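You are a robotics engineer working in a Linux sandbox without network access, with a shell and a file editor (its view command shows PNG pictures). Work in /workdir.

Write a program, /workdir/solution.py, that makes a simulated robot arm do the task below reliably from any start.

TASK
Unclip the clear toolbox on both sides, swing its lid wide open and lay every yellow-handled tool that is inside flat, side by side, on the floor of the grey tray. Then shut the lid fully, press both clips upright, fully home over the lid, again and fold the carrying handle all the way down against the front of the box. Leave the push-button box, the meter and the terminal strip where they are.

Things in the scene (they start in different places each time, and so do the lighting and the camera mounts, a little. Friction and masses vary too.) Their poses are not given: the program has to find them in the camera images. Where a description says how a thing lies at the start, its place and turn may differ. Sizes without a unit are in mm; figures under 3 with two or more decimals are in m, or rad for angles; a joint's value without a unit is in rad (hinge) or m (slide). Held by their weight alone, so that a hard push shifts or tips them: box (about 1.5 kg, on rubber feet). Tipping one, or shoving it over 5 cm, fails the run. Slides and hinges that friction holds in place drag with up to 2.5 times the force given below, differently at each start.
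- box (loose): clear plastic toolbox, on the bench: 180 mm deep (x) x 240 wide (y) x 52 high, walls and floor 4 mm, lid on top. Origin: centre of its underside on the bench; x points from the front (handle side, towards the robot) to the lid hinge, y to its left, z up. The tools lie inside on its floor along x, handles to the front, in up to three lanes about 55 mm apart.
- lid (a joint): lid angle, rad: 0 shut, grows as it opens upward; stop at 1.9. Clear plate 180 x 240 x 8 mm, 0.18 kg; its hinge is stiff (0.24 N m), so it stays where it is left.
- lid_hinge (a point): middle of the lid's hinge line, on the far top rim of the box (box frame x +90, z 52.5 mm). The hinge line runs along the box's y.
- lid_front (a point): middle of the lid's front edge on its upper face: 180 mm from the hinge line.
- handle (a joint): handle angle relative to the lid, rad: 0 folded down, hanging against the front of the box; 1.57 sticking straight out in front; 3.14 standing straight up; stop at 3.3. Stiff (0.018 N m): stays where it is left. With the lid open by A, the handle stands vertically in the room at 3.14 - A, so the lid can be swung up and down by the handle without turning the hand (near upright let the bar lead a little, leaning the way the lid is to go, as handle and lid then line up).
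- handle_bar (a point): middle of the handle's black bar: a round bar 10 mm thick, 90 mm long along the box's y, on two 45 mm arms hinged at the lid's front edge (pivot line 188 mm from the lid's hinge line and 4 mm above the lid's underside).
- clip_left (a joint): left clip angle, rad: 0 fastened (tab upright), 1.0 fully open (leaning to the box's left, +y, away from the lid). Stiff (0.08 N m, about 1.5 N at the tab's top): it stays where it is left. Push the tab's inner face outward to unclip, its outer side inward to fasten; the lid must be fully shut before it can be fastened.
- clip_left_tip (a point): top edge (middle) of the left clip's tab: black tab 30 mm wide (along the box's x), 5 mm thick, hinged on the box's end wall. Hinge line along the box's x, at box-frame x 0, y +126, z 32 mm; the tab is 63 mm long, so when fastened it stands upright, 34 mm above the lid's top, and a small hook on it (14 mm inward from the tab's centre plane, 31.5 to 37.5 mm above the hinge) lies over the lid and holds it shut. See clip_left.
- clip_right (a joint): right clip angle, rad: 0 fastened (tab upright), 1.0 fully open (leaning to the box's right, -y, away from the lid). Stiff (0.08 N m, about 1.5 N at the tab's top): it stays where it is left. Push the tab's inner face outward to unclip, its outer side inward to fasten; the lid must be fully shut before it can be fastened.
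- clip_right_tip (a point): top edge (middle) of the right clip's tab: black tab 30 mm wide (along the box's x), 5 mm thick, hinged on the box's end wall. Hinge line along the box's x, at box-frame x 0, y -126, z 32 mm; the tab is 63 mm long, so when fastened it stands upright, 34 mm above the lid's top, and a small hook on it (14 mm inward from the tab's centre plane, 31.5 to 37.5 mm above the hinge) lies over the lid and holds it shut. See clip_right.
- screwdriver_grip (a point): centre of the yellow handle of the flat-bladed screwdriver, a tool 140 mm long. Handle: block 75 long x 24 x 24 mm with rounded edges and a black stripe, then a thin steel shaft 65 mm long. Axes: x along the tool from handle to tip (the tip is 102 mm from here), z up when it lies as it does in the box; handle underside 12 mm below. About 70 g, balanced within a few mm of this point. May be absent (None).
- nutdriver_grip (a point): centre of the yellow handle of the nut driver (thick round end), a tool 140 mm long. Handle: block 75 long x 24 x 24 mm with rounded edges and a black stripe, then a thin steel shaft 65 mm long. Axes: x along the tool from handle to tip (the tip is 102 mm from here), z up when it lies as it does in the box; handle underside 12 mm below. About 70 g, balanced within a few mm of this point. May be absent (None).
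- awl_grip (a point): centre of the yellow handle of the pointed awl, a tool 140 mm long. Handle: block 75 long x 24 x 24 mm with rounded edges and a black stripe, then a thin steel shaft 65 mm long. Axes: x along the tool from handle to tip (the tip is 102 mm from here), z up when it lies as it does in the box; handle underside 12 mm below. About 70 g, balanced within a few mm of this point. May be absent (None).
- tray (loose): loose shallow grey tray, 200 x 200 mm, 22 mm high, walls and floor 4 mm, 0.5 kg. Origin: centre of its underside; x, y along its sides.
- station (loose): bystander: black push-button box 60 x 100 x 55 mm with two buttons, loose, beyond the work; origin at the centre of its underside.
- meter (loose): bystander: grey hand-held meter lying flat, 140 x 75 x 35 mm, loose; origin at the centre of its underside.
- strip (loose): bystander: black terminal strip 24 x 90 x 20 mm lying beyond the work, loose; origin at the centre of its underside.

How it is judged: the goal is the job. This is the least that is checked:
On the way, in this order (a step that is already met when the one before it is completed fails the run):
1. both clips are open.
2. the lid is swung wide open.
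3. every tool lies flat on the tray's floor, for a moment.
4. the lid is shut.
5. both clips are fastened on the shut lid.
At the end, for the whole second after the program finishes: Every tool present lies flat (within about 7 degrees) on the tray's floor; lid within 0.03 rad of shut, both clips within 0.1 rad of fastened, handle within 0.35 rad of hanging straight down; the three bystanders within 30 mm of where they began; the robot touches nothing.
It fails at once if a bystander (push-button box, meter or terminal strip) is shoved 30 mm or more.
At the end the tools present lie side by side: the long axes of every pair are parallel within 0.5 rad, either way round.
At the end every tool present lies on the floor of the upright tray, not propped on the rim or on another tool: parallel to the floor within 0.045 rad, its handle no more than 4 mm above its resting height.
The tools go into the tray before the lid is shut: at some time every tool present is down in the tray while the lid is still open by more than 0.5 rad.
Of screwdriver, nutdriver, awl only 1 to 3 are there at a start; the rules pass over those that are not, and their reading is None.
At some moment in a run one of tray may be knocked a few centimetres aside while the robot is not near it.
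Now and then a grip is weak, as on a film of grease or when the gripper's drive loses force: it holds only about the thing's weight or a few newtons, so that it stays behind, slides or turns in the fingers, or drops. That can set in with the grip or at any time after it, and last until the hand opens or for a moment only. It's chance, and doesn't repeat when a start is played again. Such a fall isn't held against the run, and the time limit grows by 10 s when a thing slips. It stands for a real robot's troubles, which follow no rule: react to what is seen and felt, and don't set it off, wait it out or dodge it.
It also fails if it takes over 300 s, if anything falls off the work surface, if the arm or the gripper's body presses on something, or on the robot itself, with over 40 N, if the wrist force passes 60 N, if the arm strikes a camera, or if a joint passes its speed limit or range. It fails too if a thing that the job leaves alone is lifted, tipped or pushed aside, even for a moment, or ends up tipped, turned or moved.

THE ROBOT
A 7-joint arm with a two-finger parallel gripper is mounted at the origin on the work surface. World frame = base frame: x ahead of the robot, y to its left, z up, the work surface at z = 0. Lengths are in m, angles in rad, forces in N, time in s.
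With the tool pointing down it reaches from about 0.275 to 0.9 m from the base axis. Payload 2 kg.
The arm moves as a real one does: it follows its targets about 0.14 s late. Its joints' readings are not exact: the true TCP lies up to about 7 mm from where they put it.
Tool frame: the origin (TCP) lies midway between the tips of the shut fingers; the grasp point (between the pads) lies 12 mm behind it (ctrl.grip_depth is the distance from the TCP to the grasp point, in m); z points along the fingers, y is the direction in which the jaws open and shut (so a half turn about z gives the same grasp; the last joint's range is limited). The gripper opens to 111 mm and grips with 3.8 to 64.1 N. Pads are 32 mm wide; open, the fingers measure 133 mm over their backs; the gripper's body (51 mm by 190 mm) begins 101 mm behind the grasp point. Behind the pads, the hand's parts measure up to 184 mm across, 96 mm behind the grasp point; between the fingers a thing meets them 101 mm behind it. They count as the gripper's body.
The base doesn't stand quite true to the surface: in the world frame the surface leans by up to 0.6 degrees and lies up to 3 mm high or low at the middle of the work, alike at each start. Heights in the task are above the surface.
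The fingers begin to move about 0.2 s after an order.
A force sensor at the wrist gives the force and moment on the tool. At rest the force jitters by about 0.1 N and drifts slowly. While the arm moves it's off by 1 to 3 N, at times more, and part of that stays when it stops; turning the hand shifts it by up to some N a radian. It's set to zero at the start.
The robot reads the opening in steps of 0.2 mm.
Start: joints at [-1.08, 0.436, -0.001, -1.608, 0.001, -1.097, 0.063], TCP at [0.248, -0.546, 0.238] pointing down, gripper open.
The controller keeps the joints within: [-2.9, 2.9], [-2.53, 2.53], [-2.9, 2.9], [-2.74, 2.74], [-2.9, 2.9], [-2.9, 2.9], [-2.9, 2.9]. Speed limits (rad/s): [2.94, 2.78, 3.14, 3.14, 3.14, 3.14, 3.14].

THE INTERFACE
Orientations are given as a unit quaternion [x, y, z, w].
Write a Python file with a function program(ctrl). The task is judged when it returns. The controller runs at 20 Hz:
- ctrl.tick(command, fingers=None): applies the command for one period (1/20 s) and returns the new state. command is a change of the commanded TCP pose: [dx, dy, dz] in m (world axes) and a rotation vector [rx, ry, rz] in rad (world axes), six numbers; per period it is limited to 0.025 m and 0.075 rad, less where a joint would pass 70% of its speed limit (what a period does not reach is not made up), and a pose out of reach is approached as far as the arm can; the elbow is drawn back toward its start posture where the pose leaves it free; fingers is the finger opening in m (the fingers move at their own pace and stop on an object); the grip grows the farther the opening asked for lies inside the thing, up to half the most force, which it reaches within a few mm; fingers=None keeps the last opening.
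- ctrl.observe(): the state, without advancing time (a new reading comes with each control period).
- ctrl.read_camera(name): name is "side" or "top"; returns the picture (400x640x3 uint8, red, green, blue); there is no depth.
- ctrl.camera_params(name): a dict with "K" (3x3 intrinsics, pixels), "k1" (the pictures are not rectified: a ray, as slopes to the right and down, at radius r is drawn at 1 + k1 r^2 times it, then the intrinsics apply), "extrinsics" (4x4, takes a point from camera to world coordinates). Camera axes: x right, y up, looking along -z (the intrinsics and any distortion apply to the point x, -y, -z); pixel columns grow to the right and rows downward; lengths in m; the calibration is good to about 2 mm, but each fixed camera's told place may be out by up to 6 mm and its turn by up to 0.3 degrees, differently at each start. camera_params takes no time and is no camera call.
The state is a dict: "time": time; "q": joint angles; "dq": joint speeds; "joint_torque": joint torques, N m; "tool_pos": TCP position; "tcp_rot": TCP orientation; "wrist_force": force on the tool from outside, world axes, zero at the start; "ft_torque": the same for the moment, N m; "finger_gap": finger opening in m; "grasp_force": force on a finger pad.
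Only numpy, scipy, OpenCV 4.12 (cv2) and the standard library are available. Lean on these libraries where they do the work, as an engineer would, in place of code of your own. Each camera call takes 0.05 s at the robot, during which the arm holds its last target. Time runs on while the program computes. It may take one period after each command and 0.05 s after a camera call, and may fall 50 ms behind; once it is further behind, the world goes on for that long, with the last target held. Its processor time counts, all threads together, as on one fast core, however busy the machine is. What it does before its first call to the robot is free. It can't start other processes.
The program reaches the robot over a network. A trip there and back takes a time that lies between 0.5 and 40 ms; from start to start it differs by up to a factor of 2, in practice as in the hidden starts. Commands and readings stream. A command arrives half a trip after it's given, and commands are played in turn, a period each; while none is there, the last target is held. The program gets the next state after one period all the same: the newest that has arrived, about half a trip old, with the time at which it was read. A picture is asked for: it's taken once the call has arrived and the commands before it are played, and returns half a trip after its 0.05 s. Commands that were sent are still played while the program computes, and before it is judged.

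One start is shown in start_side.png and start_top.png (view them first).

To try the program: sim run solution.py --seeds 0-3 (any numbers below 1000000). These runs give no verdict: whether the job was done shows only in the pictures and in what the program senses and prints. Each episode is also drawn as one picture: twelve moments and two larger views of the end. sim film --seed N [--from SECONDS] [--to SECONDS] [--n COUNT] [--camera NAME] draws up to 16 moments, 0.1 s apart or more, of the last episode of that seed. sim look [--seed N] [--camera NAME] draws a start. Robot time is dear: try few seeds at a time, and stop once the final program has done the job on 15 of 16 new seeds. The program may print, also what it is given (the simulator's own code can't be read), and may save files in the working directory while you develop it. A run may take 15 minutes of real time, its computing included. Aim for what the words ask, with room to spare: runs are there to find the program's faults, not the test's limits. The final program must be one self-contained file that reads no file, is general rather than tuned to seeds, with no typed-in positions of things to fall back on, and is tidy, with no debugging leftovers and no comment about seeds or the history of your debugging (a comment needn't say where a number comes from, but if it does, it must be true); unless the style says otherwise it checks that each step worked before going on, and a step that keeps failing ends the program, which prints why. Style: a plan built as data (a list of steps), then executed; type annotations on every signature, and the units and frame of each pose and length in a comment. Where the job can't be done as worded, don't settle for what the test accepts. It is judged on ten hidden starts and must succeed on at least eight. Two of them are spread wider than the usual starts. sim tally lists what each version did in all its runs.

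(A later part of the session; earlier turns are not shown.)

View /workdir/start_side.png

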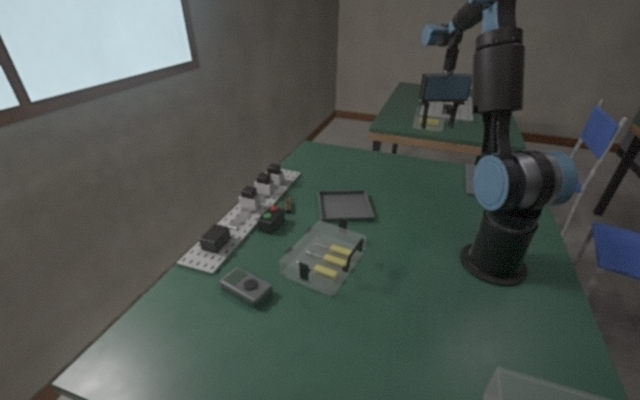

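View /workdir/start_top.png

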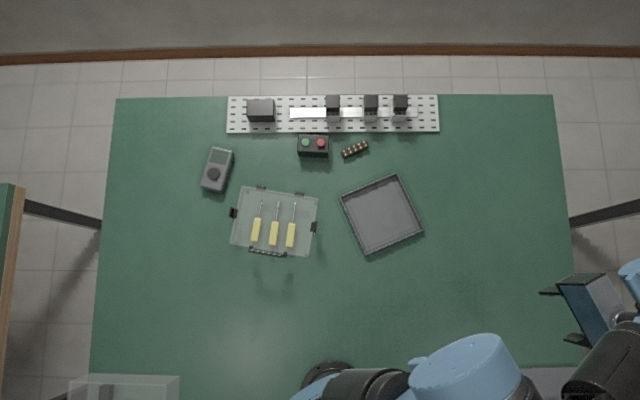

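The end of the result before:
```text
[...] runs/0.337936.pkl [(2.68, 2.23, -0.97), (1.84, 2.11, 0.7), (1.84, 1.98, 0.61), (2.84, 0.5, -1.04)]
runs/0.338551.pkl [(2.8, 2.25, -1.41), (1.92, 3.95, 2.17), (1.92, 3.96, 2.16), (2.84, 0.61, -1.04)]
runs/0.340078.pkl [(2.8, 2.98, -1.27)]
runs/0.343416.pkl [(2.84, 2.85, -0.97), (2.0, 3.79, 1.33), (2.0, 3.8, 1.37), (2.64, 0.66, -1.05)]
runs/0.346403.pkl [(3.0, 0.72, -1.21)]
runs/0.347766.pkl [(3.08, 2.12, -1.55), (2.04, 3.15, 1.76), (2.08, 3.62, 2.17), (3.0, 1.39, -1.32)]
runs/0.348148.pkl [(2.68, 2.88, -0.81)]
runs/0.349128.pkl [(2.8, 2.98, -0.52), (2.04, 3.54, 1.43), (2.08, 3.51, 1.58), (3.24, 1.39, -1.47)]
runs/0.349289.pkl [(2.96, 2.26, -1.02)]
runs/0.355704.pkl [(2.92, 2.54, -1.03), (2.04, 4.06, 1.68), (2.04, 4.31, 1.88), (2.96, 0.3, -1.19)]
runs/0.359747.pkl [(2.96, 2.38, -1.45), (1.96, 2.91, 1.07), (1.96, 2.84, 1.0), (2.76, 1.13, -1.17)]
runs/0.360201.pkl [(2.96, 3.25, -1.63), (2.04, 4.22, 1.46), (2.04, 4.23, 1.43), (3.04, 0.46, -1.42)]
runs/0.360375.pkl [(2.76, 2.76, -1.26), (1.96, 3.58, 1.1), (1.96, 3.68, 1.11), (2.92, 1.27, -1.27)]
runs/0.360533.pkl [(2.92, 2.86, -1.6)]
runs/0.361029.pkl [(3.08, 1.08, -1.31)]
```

```bash
cd /workdir; md5sum solution.py; sim run solution.py --seeds 400-407 | tee v1.txt
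```

```text
bb0edc5a7ac7664e7272fb420e836f24  solution.py
seed 400: ran (133.03 s, 3.73 s of it while the program computed)
  peaks (forces smoothed over 0.04 s; joint_speed as a share of its limit): {'wrist_N': 27.31, 'joint_speed': 0.49}
  printed:
    Done: the tools lie in the tray, and the box is shut, clipped and its handle folded.
seed 401: ran (99.82 s, 2.3 s of it while the program computed)
  peaks (forces smoothed over 0.04 s; joint_speed as a share of its limit): {'wrist_N': 24.22, 'joint_speed': 0.55}
  printed:
    Done: the tools lie in the tray, and the box is shut, clipped and its handle folded.
seed 402: ran (115.32 s, 2.77 s of it while the program computed)
  peaks (forces smoothed over 0.04 s; joint_speed as a share of its limit): {'wrist_N': 27.88, 'joint_speed': 0.54}
  printed:
    Done: the tools lie in the tray, and the box is shut, clipped and its handle folded.
seed 403: ran (138.62 s, 3.91 s of it while the program computed)
  peaks (forces smoothed over 0.04 s; joint_speed as a share of its limit): {'wrist_N': 21.48, 'joint_speed': 0.54}
  printed:
    Done: the tools lie in the tray, and the box is shut, clipped and its handle folded.
seed 404: ran (100.16 s, 2.61 s of it while the program computed)
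  peaks (forces smoothed over 0.04 s; joint_speed as a share of its limit): {'wrist_N': 24.98, 'joint_speed': 0.6}
  printed:
    Done: the tools lie in the tray, and the box is shut, clipped and its handle folded.
seed 405: ran (142.07 s, 3.82 s of it while the program computed)
  peaks (forces smoothed over 0.04 s; joint_speed as a share of its limit): {'wrist_N': 24.53, 'joint_speed': 0.6}
  printed:
    Done: the tools lie in the tray, and the box is shut, clipped and its handle folded.
seed 406: ran (127.31 s, 3.57 s of it while the program computed)
  peaks (forces smoothed over 0.04 s; joint_speed as a share of its limit): {'wrist_N': 38.62, 'joint_speed': 0.62}
  printed:
    lay the tools in the tray: the tool slipped from the fingers
    Done: the tools lie in the tray, and the box is shut, clipped and its handle folded.
seed 407: ran (118.1 s, 3.19 s of it while the program computed)
  peaks (forces smoothed over 0.04 s; joint_speed as a share of its limit): {'wrist_N': 19.25, 'joint_speed': 0.56}
  printed:
    Done: the tools lie in the tray, and the box is shut, clipped and its handle folded.
seed 400 drawn, picture: /workdir/pics/film_126_400.png
seed 401 drawn, picture: /workdir/pics/film_126_401.png
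seed 402 drawn, picture: /workdir/pics/film_126_402.png
seed 403 drawn, picture: /workdir/pics/film_126_403.png
seed 404 drawn, picture: /workdir/pics/film_126_404.png
seed 405 drawn, picture: /workdir/pics/film_126_405.png
seed 406 drawn, picture: /workdir/pics/film_126_406.png
seed 407 drawn, picture: /workdir/pics/film_126_407.png
8 run
```

```bash
cd /workdir; cat > cmp.py <<'E'
import sys,glob,subprocess,cv2,numpy as np,os
rows=[]
for s in sys.argv[1:]:
    p=subprocess.run(['sim','look','--seed',s,'--camera','top'],capture_output=True,text=True).stdout.split()[-1]
    a=cv2.imread(p);f=cv2.imread(max(glob.glob(f'pics/film_*_{s}.png'),key=os.path.getmtime))
    h=f.shape[0];top=cv2.resize(f[675:,:600],(640,400),interpolation=cv2.INTER_CUBIC);side=cv2.resize(f[675:,600:],(640,400),interpolation=cv2.INTER_CUBIC)
    z=lambda im,y,x,H,W,k:cv2.resize(im[y:y+H,x:x+W],None,fx=k,fy=k,interpolation=cv2.INTER_CUBIC)
    r=np.hstack([z(a,105,165,200,320,2),z(top,105,165,200,320,2),z(side,150,230,160,200,2.5)])
    cv2.putText(r,s,(5,390),0,.9,(0,255,255),2);rows.append(np.clip(r*1.25,0,255).astype(np.uint8))
for k in range(0,len(rows),4): cv2.imwrite(f'z{k//4}.png',np.vstack(rows[k:k+4]))
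print(a.shape,f.shape)
E
python3 cmp.py 400 401 402 403 404 405 406 407
```

View /workdir/z0.png

View /workdir/z1.png

```text
(400, 640, 3) (1125, 1200, 3)
```

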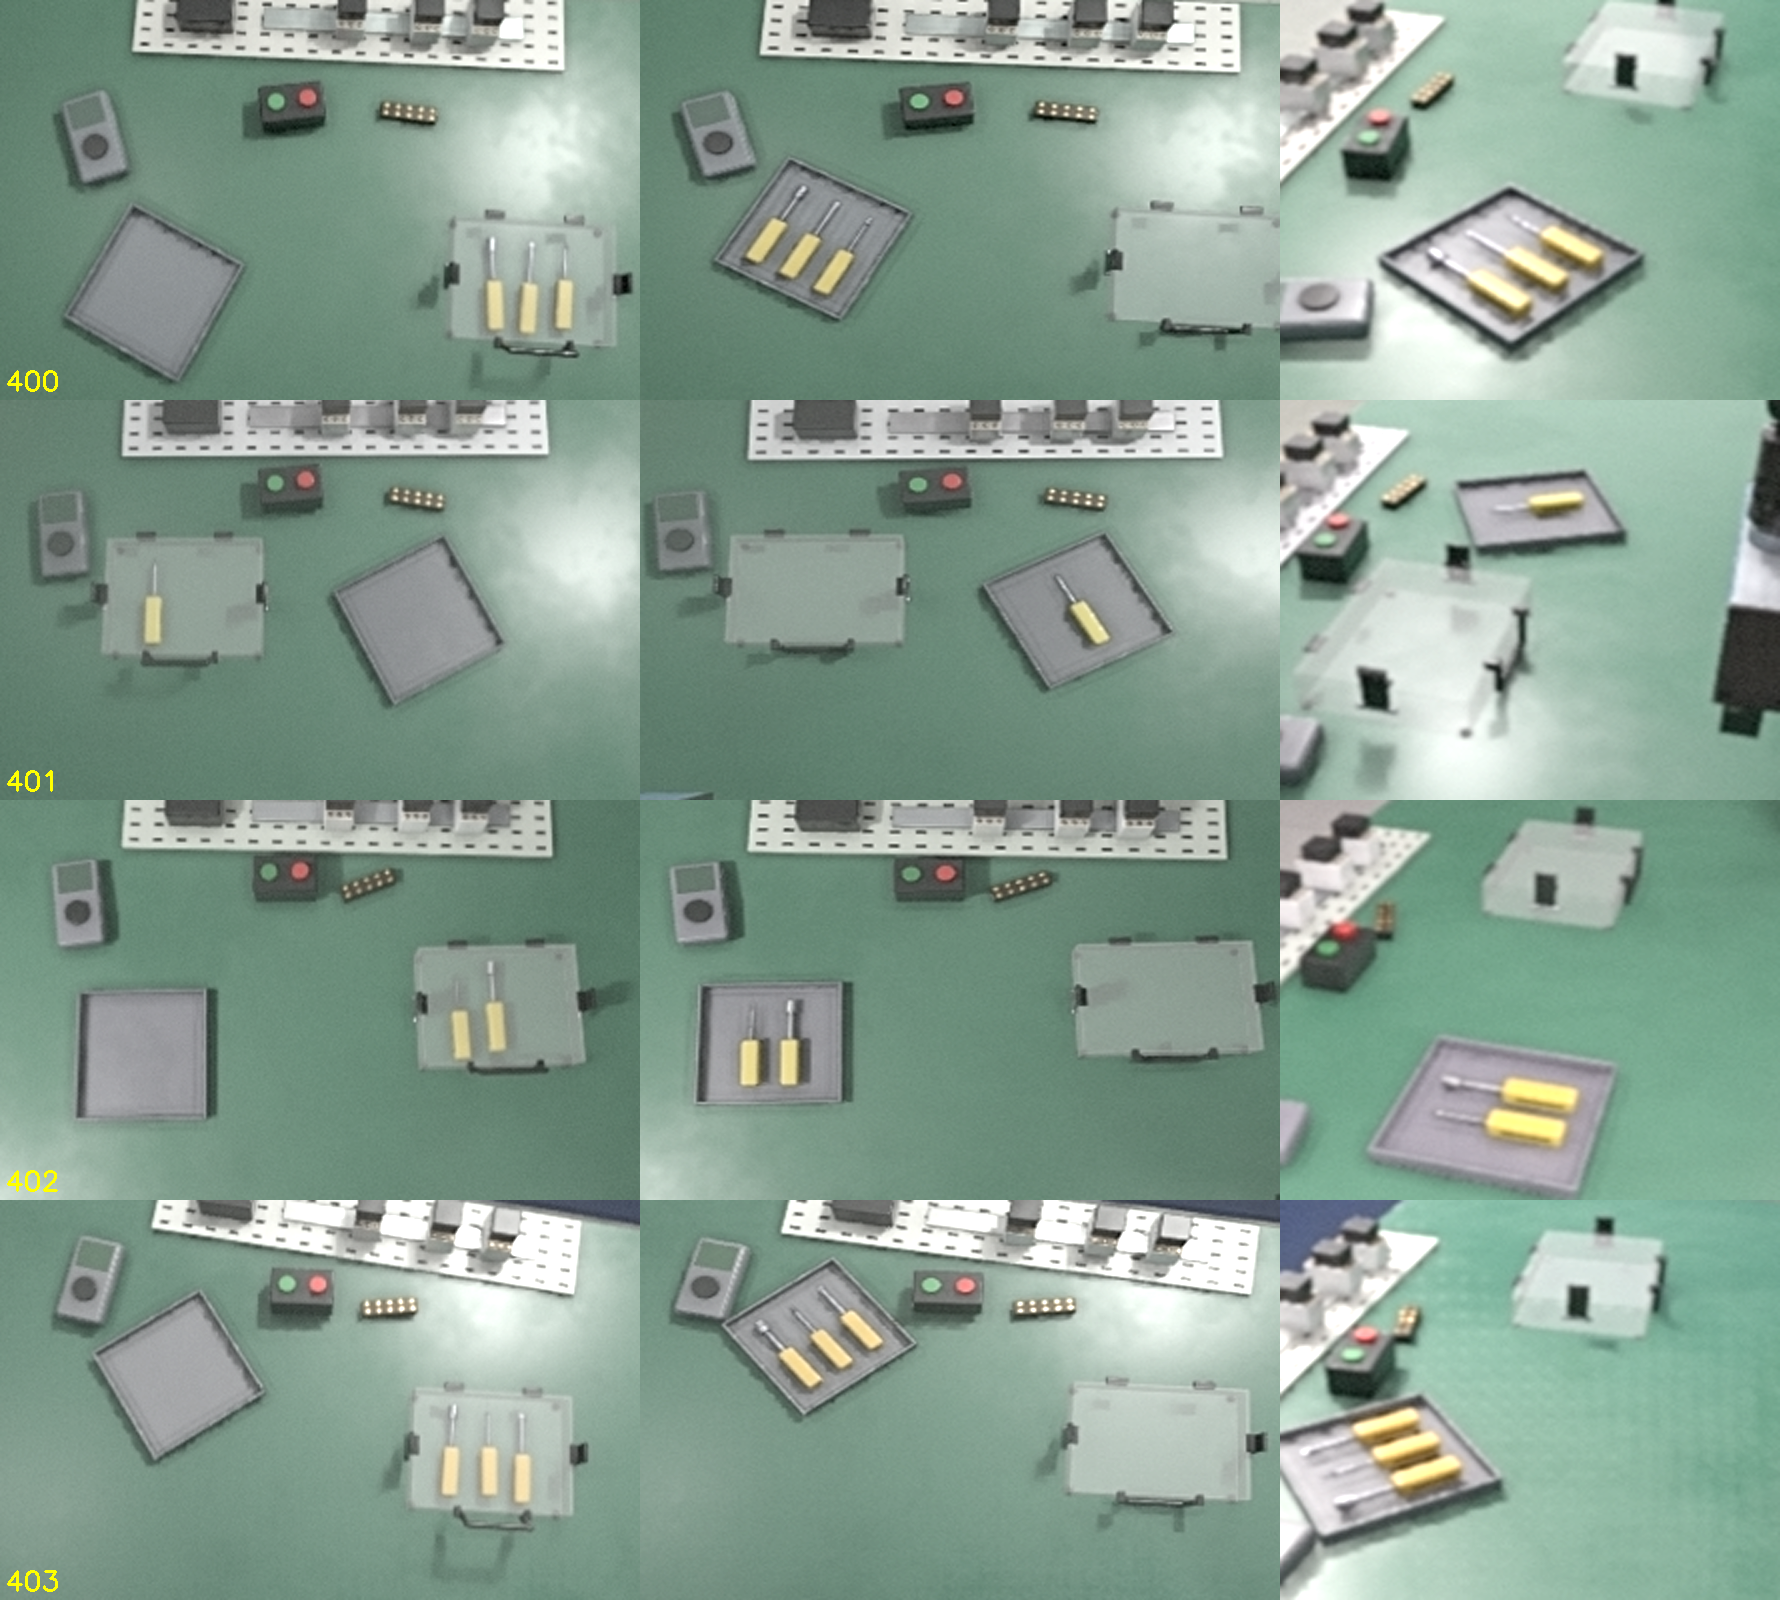

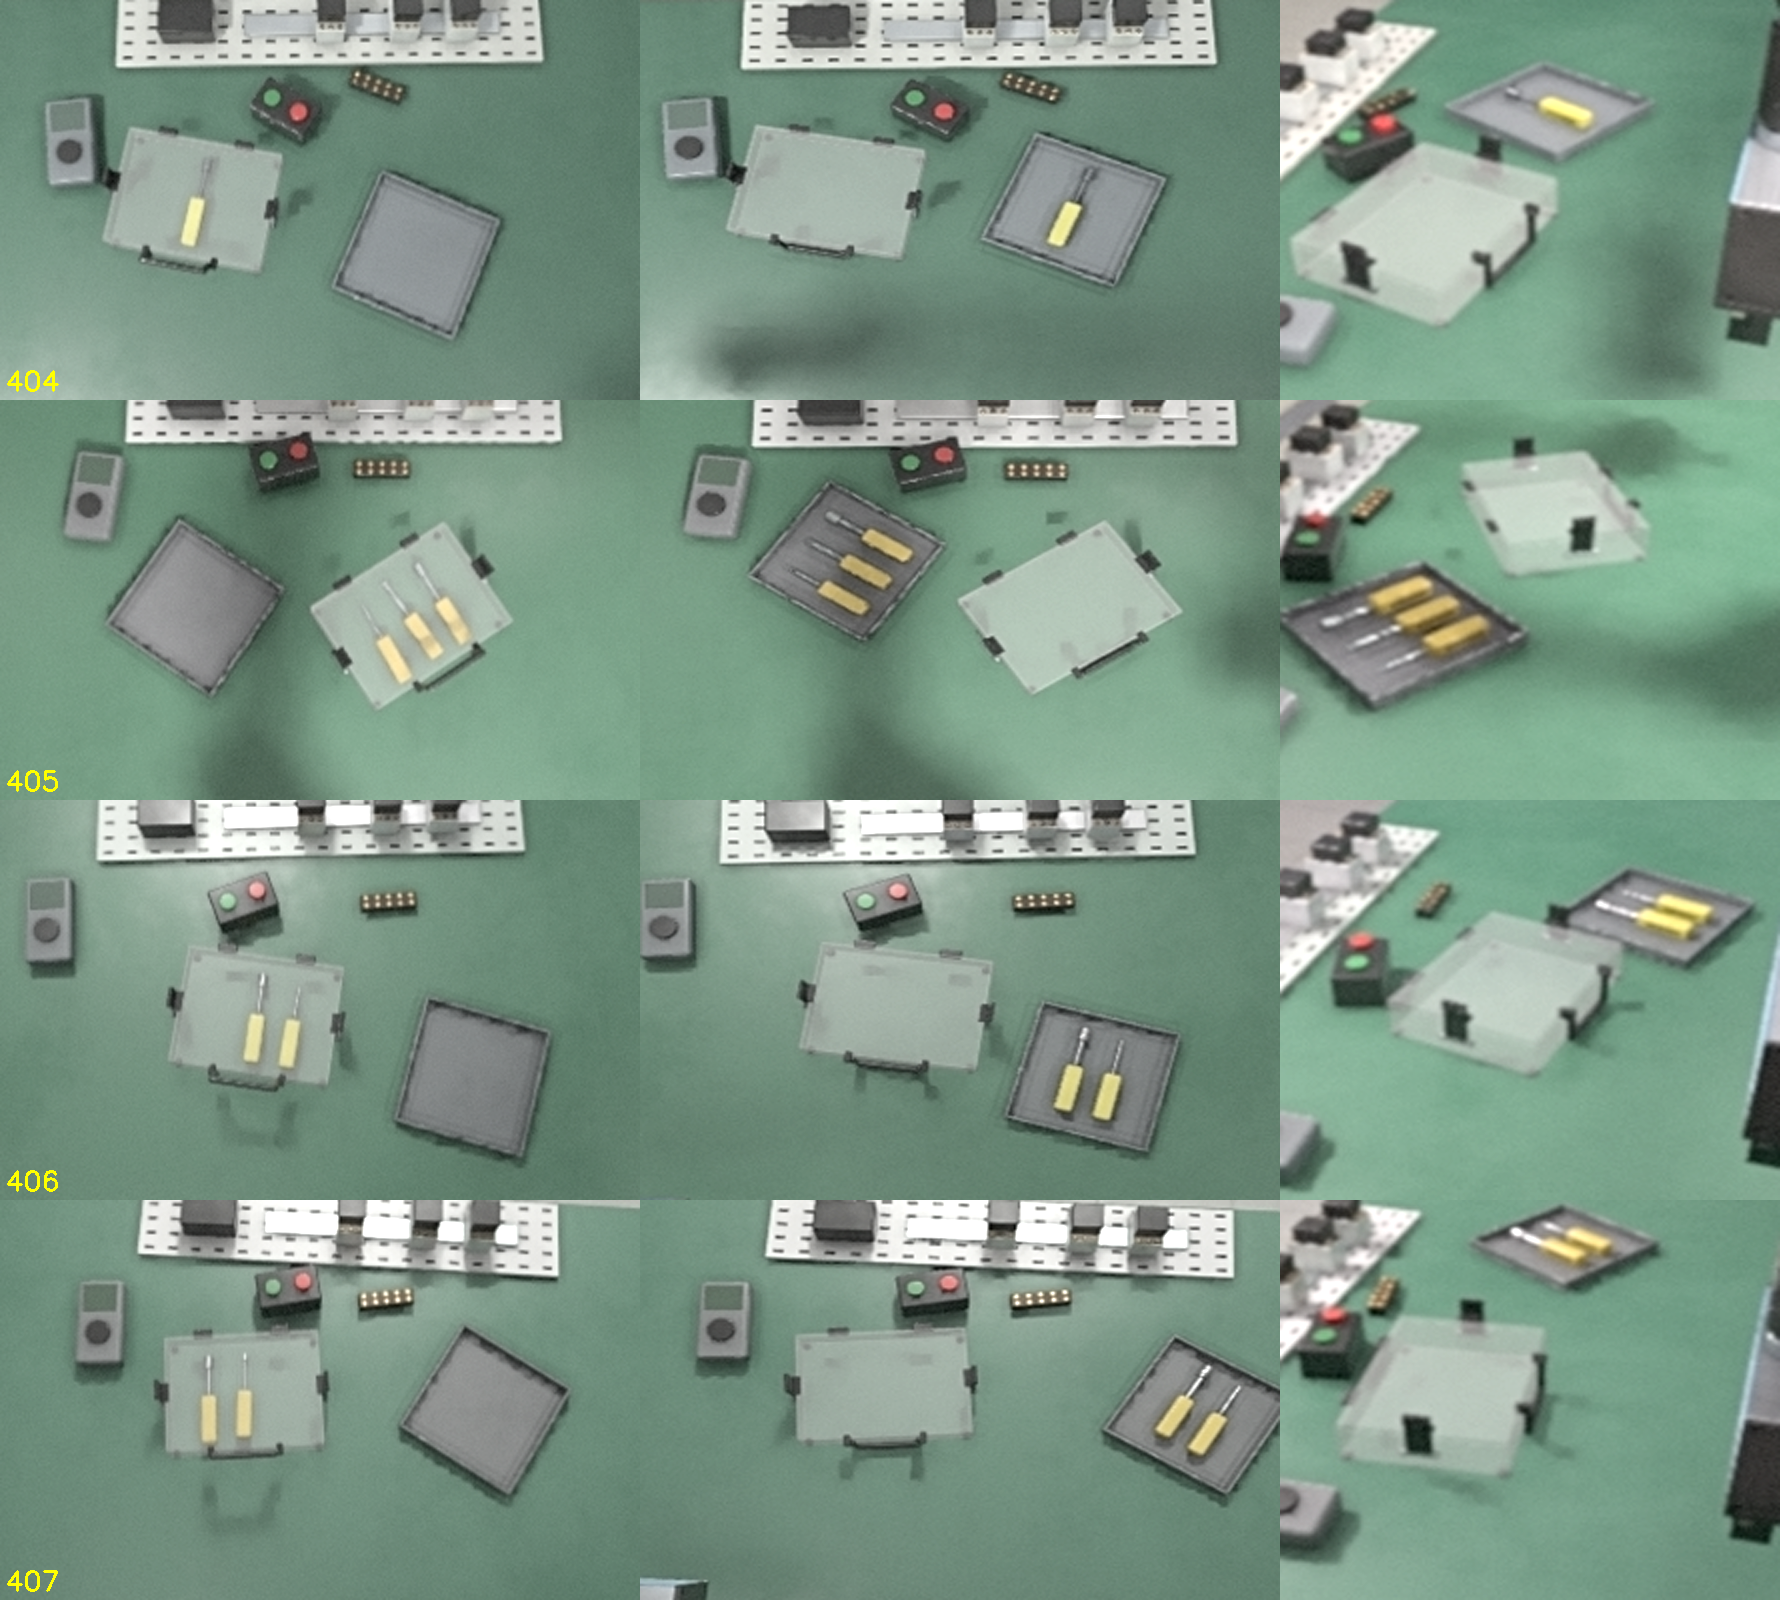

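```bash
cd /workdir; sim run solution.py --seeds 408-415 | tee v2.txt | grep -v drawn; sed -i 's/top=cv2.resize(f\[675:,:600\],(640,400),interpolation=cv2.INTER_CUBIC);side=cv2.resize(f\[675:,600:\],(640,400),interpolation=cv2.INTER_CUBIC)/fit=lambda x:cv2.copyMakeBorder(cv2.resize(x,(534,400),interpolation=cv2.INTER_CUBIC),0,0,53,53,0);top=fit(f[675:,:600]);side=fit(f[675:,600:])/' cmp.py; python3 cmp.py 408 409 410 411 412 413 414 415
```

View /workdir/z0.png

View /workdir/z1.png

```text
seed 408: ran (98.31 s, 2.51 s of it while the program computed)
  peaks (forces smoothed over 0.04 s; joint_speed as a share of its limit): {'wrist_N': 28.7, 'joint_speed': 0.64}
  printed:
    Done: the tools lie in the tray, and the box is shut, clipped and its handle folded.
seed 409: ran (115.01 s, 3.16 s of it while the program computed)
  peaks (forces smoothed over 0.04 s; joint_speed as a share of its limit): {'wrist_N': 38.49, 'joint_speed': 0.56}
  printed:
    Done: the tools lie in the tray, and the box is shut, clipped and its handle folded.
seed 410: ran (117.2 s, 3.04 s of it while the program computed)
  peaks (forces smoothed over 0.04 s; joint_speed as a share of its limit): {'wrist_N': 24.9, 'joint_speed': 0.58}
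  printed:
    Done: the tools lie in the tray, and the box is shut, clipped and its handle folded.
seed 411: ran (116.87 s, 3.14 s of it while the program computed)
  peaks (forces smoothed over 0.04 s; joint_speed as a share of its limit): {'wrist_N': 29.19, 'joint_speed': 0.38}
  printed:
    Done: the tools lie in the tray, and the box is shut, clipped and its handle folded.
seed 412: ran (107.59 s, 2.98 s of it while the program computed)
  peaks (forces smoothed over 0.04 s; joint_speed as a share of its limit): {'wrist_N': 17.87, 'joint_speed': 0.41}
  printed:
    lay the tools in the tray: the tool slipped from the fingers
    Done: the tools lie in the tray, and the box is shut, clipped and its handle folded.
seed 413: ran (117.76 s, 2.89 s of it while the program computed)
  peaks (forces smoothed over 0.04 s; joint_speed as a share of its limit): {'wrist_N': 24.13, 'joint_speed': 0.54}
  printed:
    Done: the tools lie in the tray, and the box is shut, clipped and its handle folded.
seed 414: ran (145.28 s, 4.12 s of it while the program computed)
  peaks (forces smoothed over 0.04 s; joint_speed as a share of its limit): {'wrist_N': 25.19, 'joint_speed': 0.63}
  printed:
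    lay the tools in the tray: the tool slipped from the fingers
    Done: the tools lie in the tray, and the box is shut, clipped and its handle folded.
seed 415: ran (134.5 s, 3.81 s of it while the program computed)
  peaks (forces smoothed over 0.04 s; joint_speed as a share of its limit): {'wrist_N': 35.5, 'joint_speed': 0.47}
  printed:
    Done: the tools lie in the tray, and the box is shut, clipped and its handle folded.
8 run
(400, 640, 3) (1125, 1200, 3)
```

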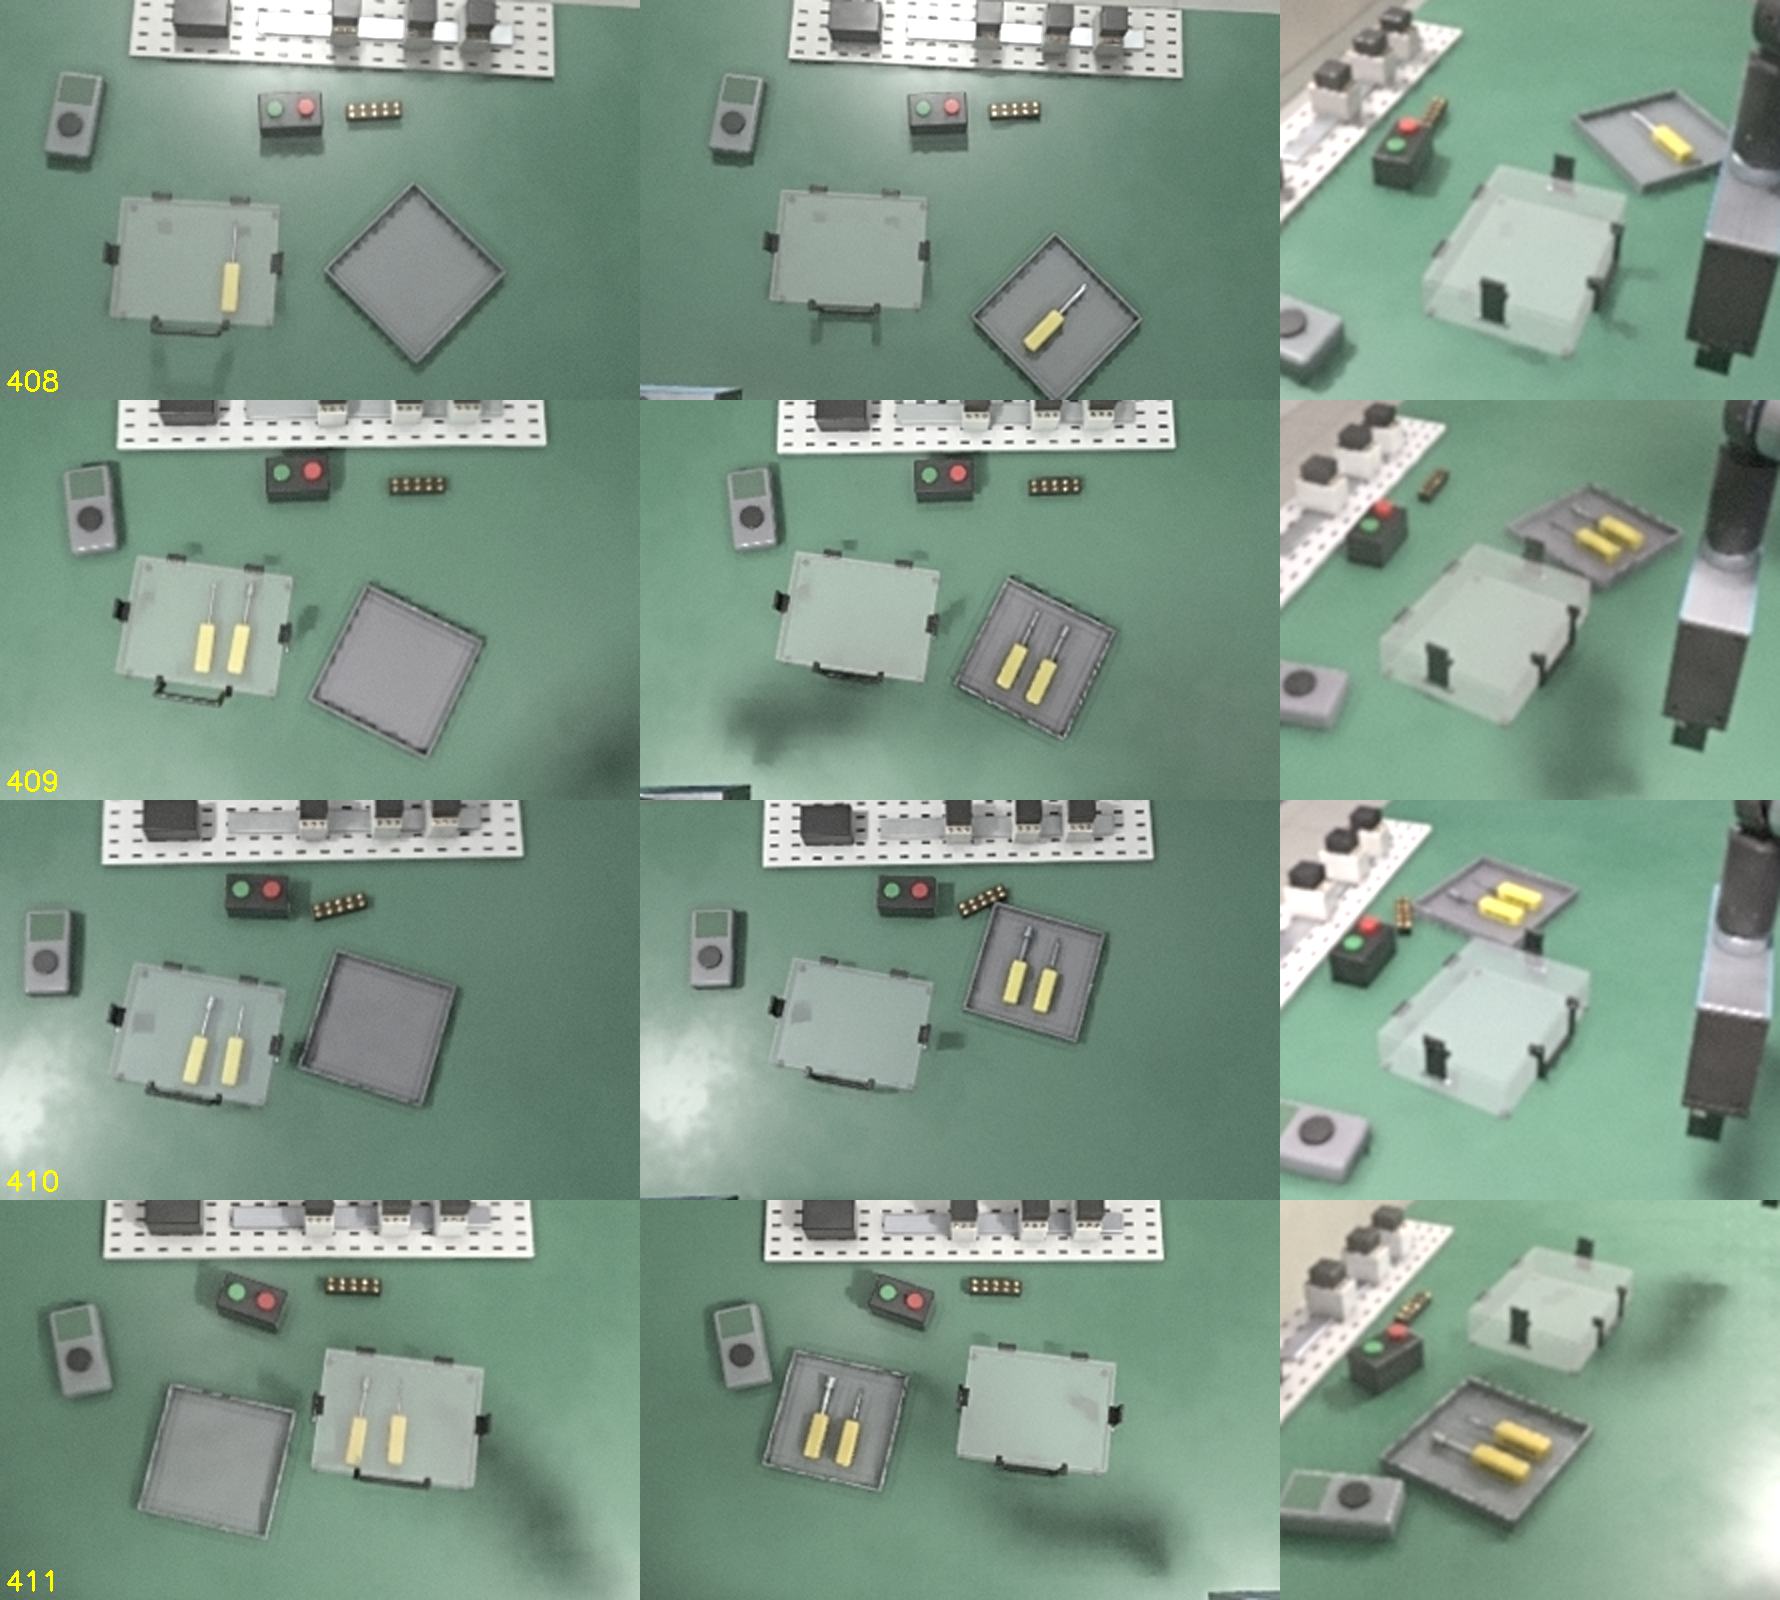

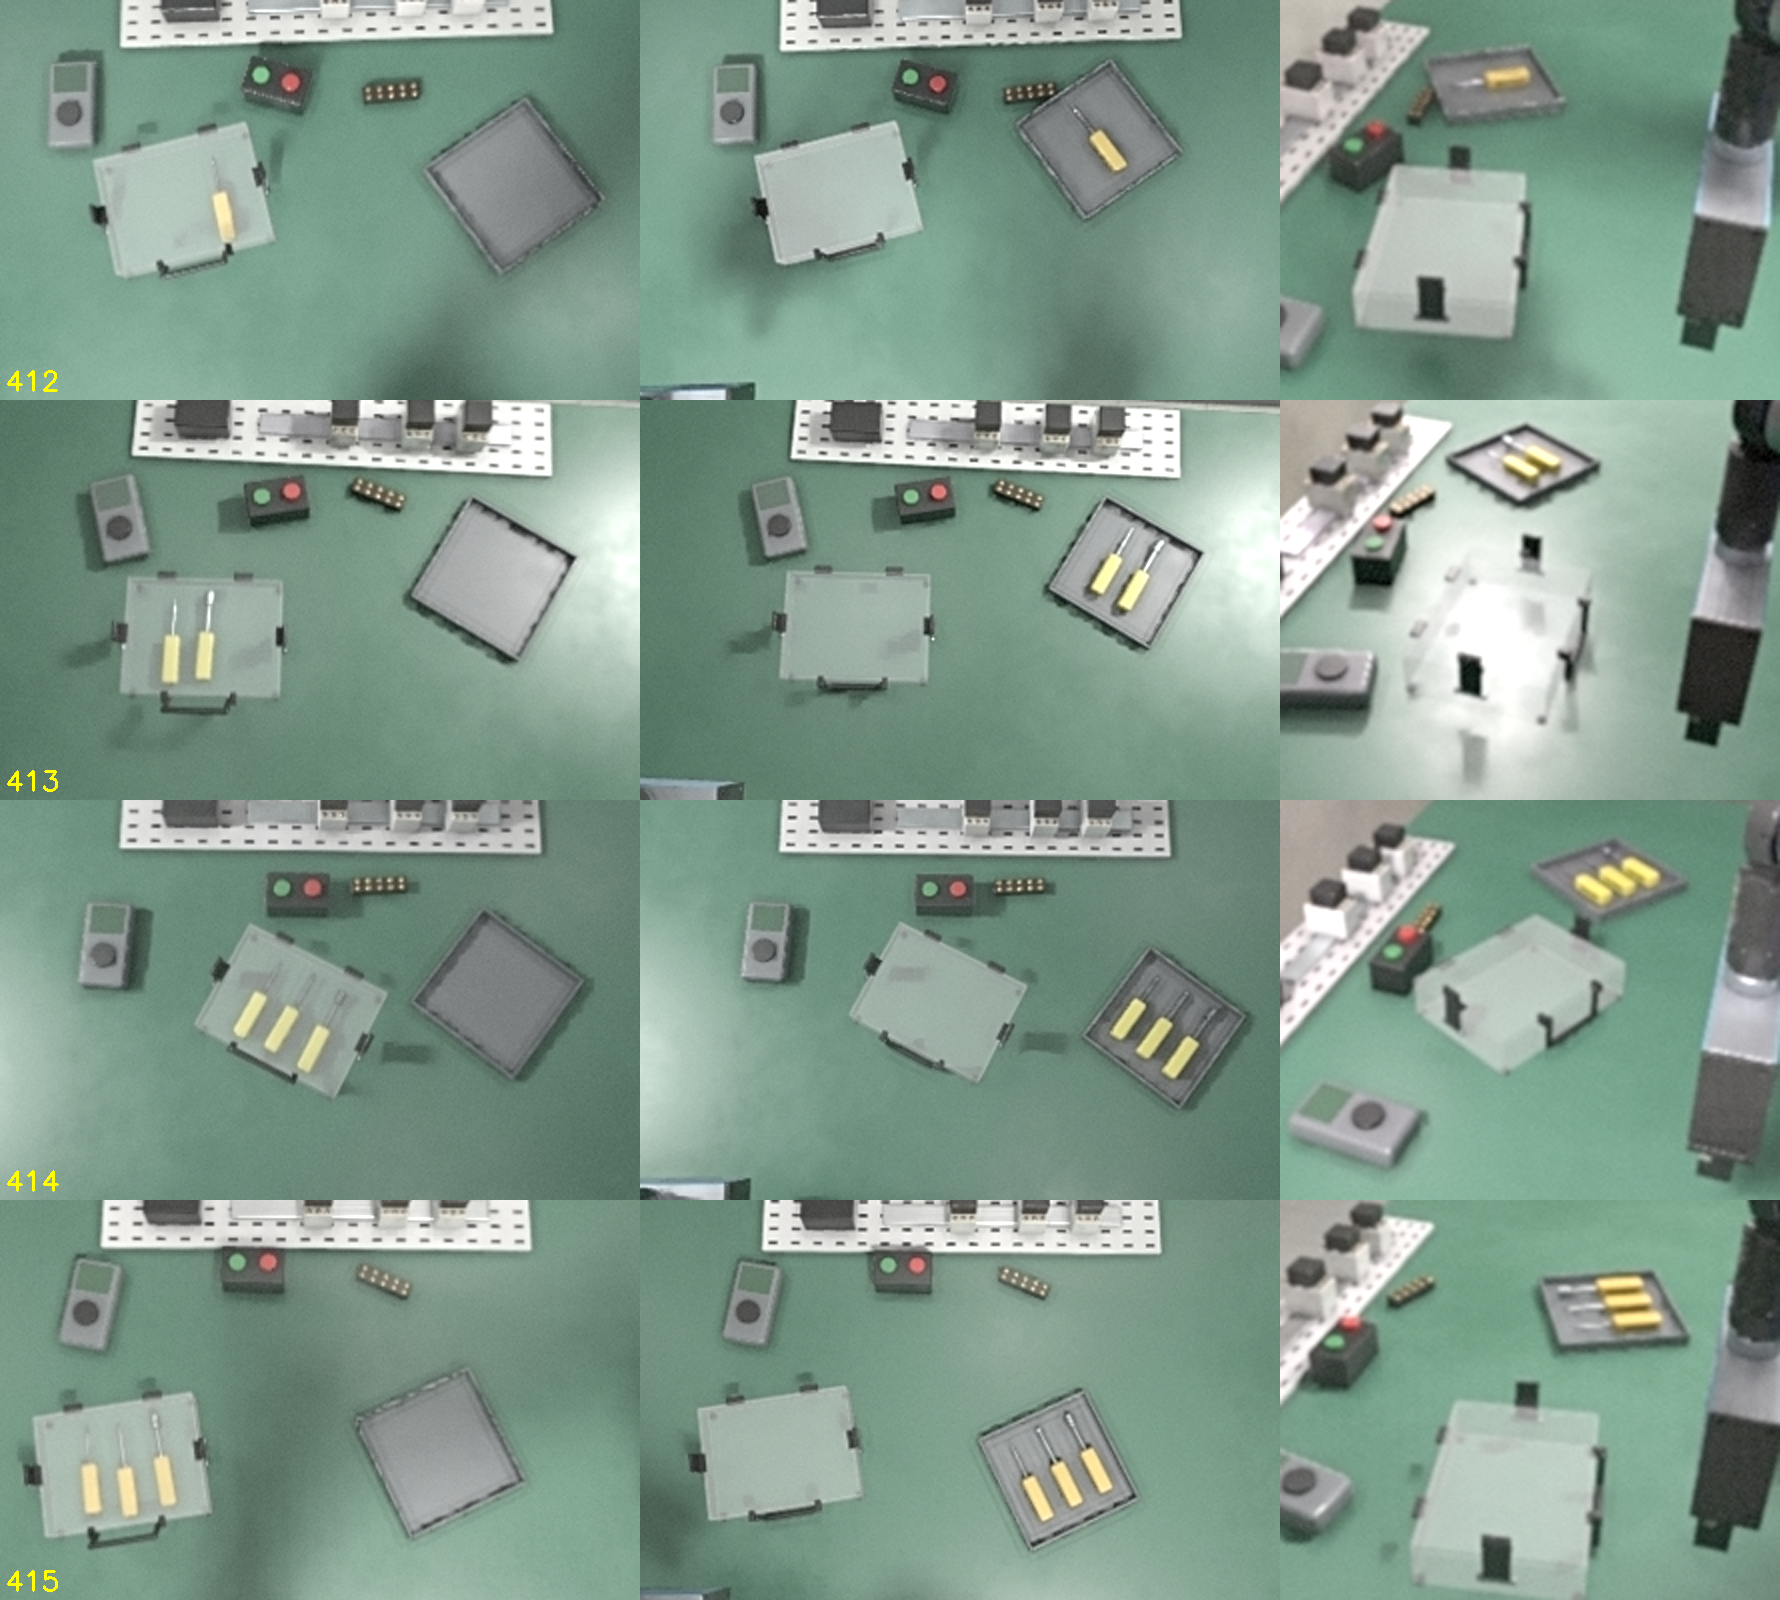

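```bash
cd /workdir; sim film --seed 410 --from 14 --to 59 --n 16 --camera top; cat > cmp2.py <<'E'
import glob,subprocess,cv2,numpy as np,os
T=[]
for s in range(400,416):
    p=subprocess.run(['sim','look','--seed',str(s),'--camera','top'],capture_output=True,text=True).stdout.split()[-1]
    a=cv2.imread(p);e=cv2.imread(max(glob.glob(f'pics/film_*_{s}.png'),key=os.path.getmtime))[675:,:600]
    sf=cv2.SIFT_create();(k1,d1),(k2,d2)=sf.detectAndCompute(a,None),sf.detectAndCompute(e,None)
    m=[x for x,y in cv2.BFMatcher().knnMatch(d2,d1,k=2) if x.distance<.75*y.distance]
    M,_=cv2.estimateAffine2D(np.float32([k2[x.queryIdx].pt for x in m]),np.float32([k1[x.trainIdx].pt for x in m]),ransacReprojThreshold=1)
    w=cv2.warpAffine(e,M,(640,400),flags=cv2.INTER_CUBIC);g=lambda x:cv2.cvtColor(x,cv2.COLOR_BGR2GRAY)
    im=cv2.resize(np.clip(np.dstack([g(w),g(w),g(a)])*1.4,0,255).astype(np.uint8)[110:310,165:485],None,fx=1.5,fy=1.5,interpolation=cv2.INTER_CUBIC)
    cv2.putText(im,str(s),(5,290),0,.8,(0,255,255),2);T.append(im)
cv2.imwrite('z0.png',np.vstack([np.hstack(T[i:i+4]) for i in range(0,16,4)]))
E
python3 cmp2.py; ls -t pics | grep part | head -1
```

View /workdir/z0.png

View /workdir/pics/part_3_410.png

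```text
picture: /workdir/pics/part_3_410.png
part_3_410.png
```

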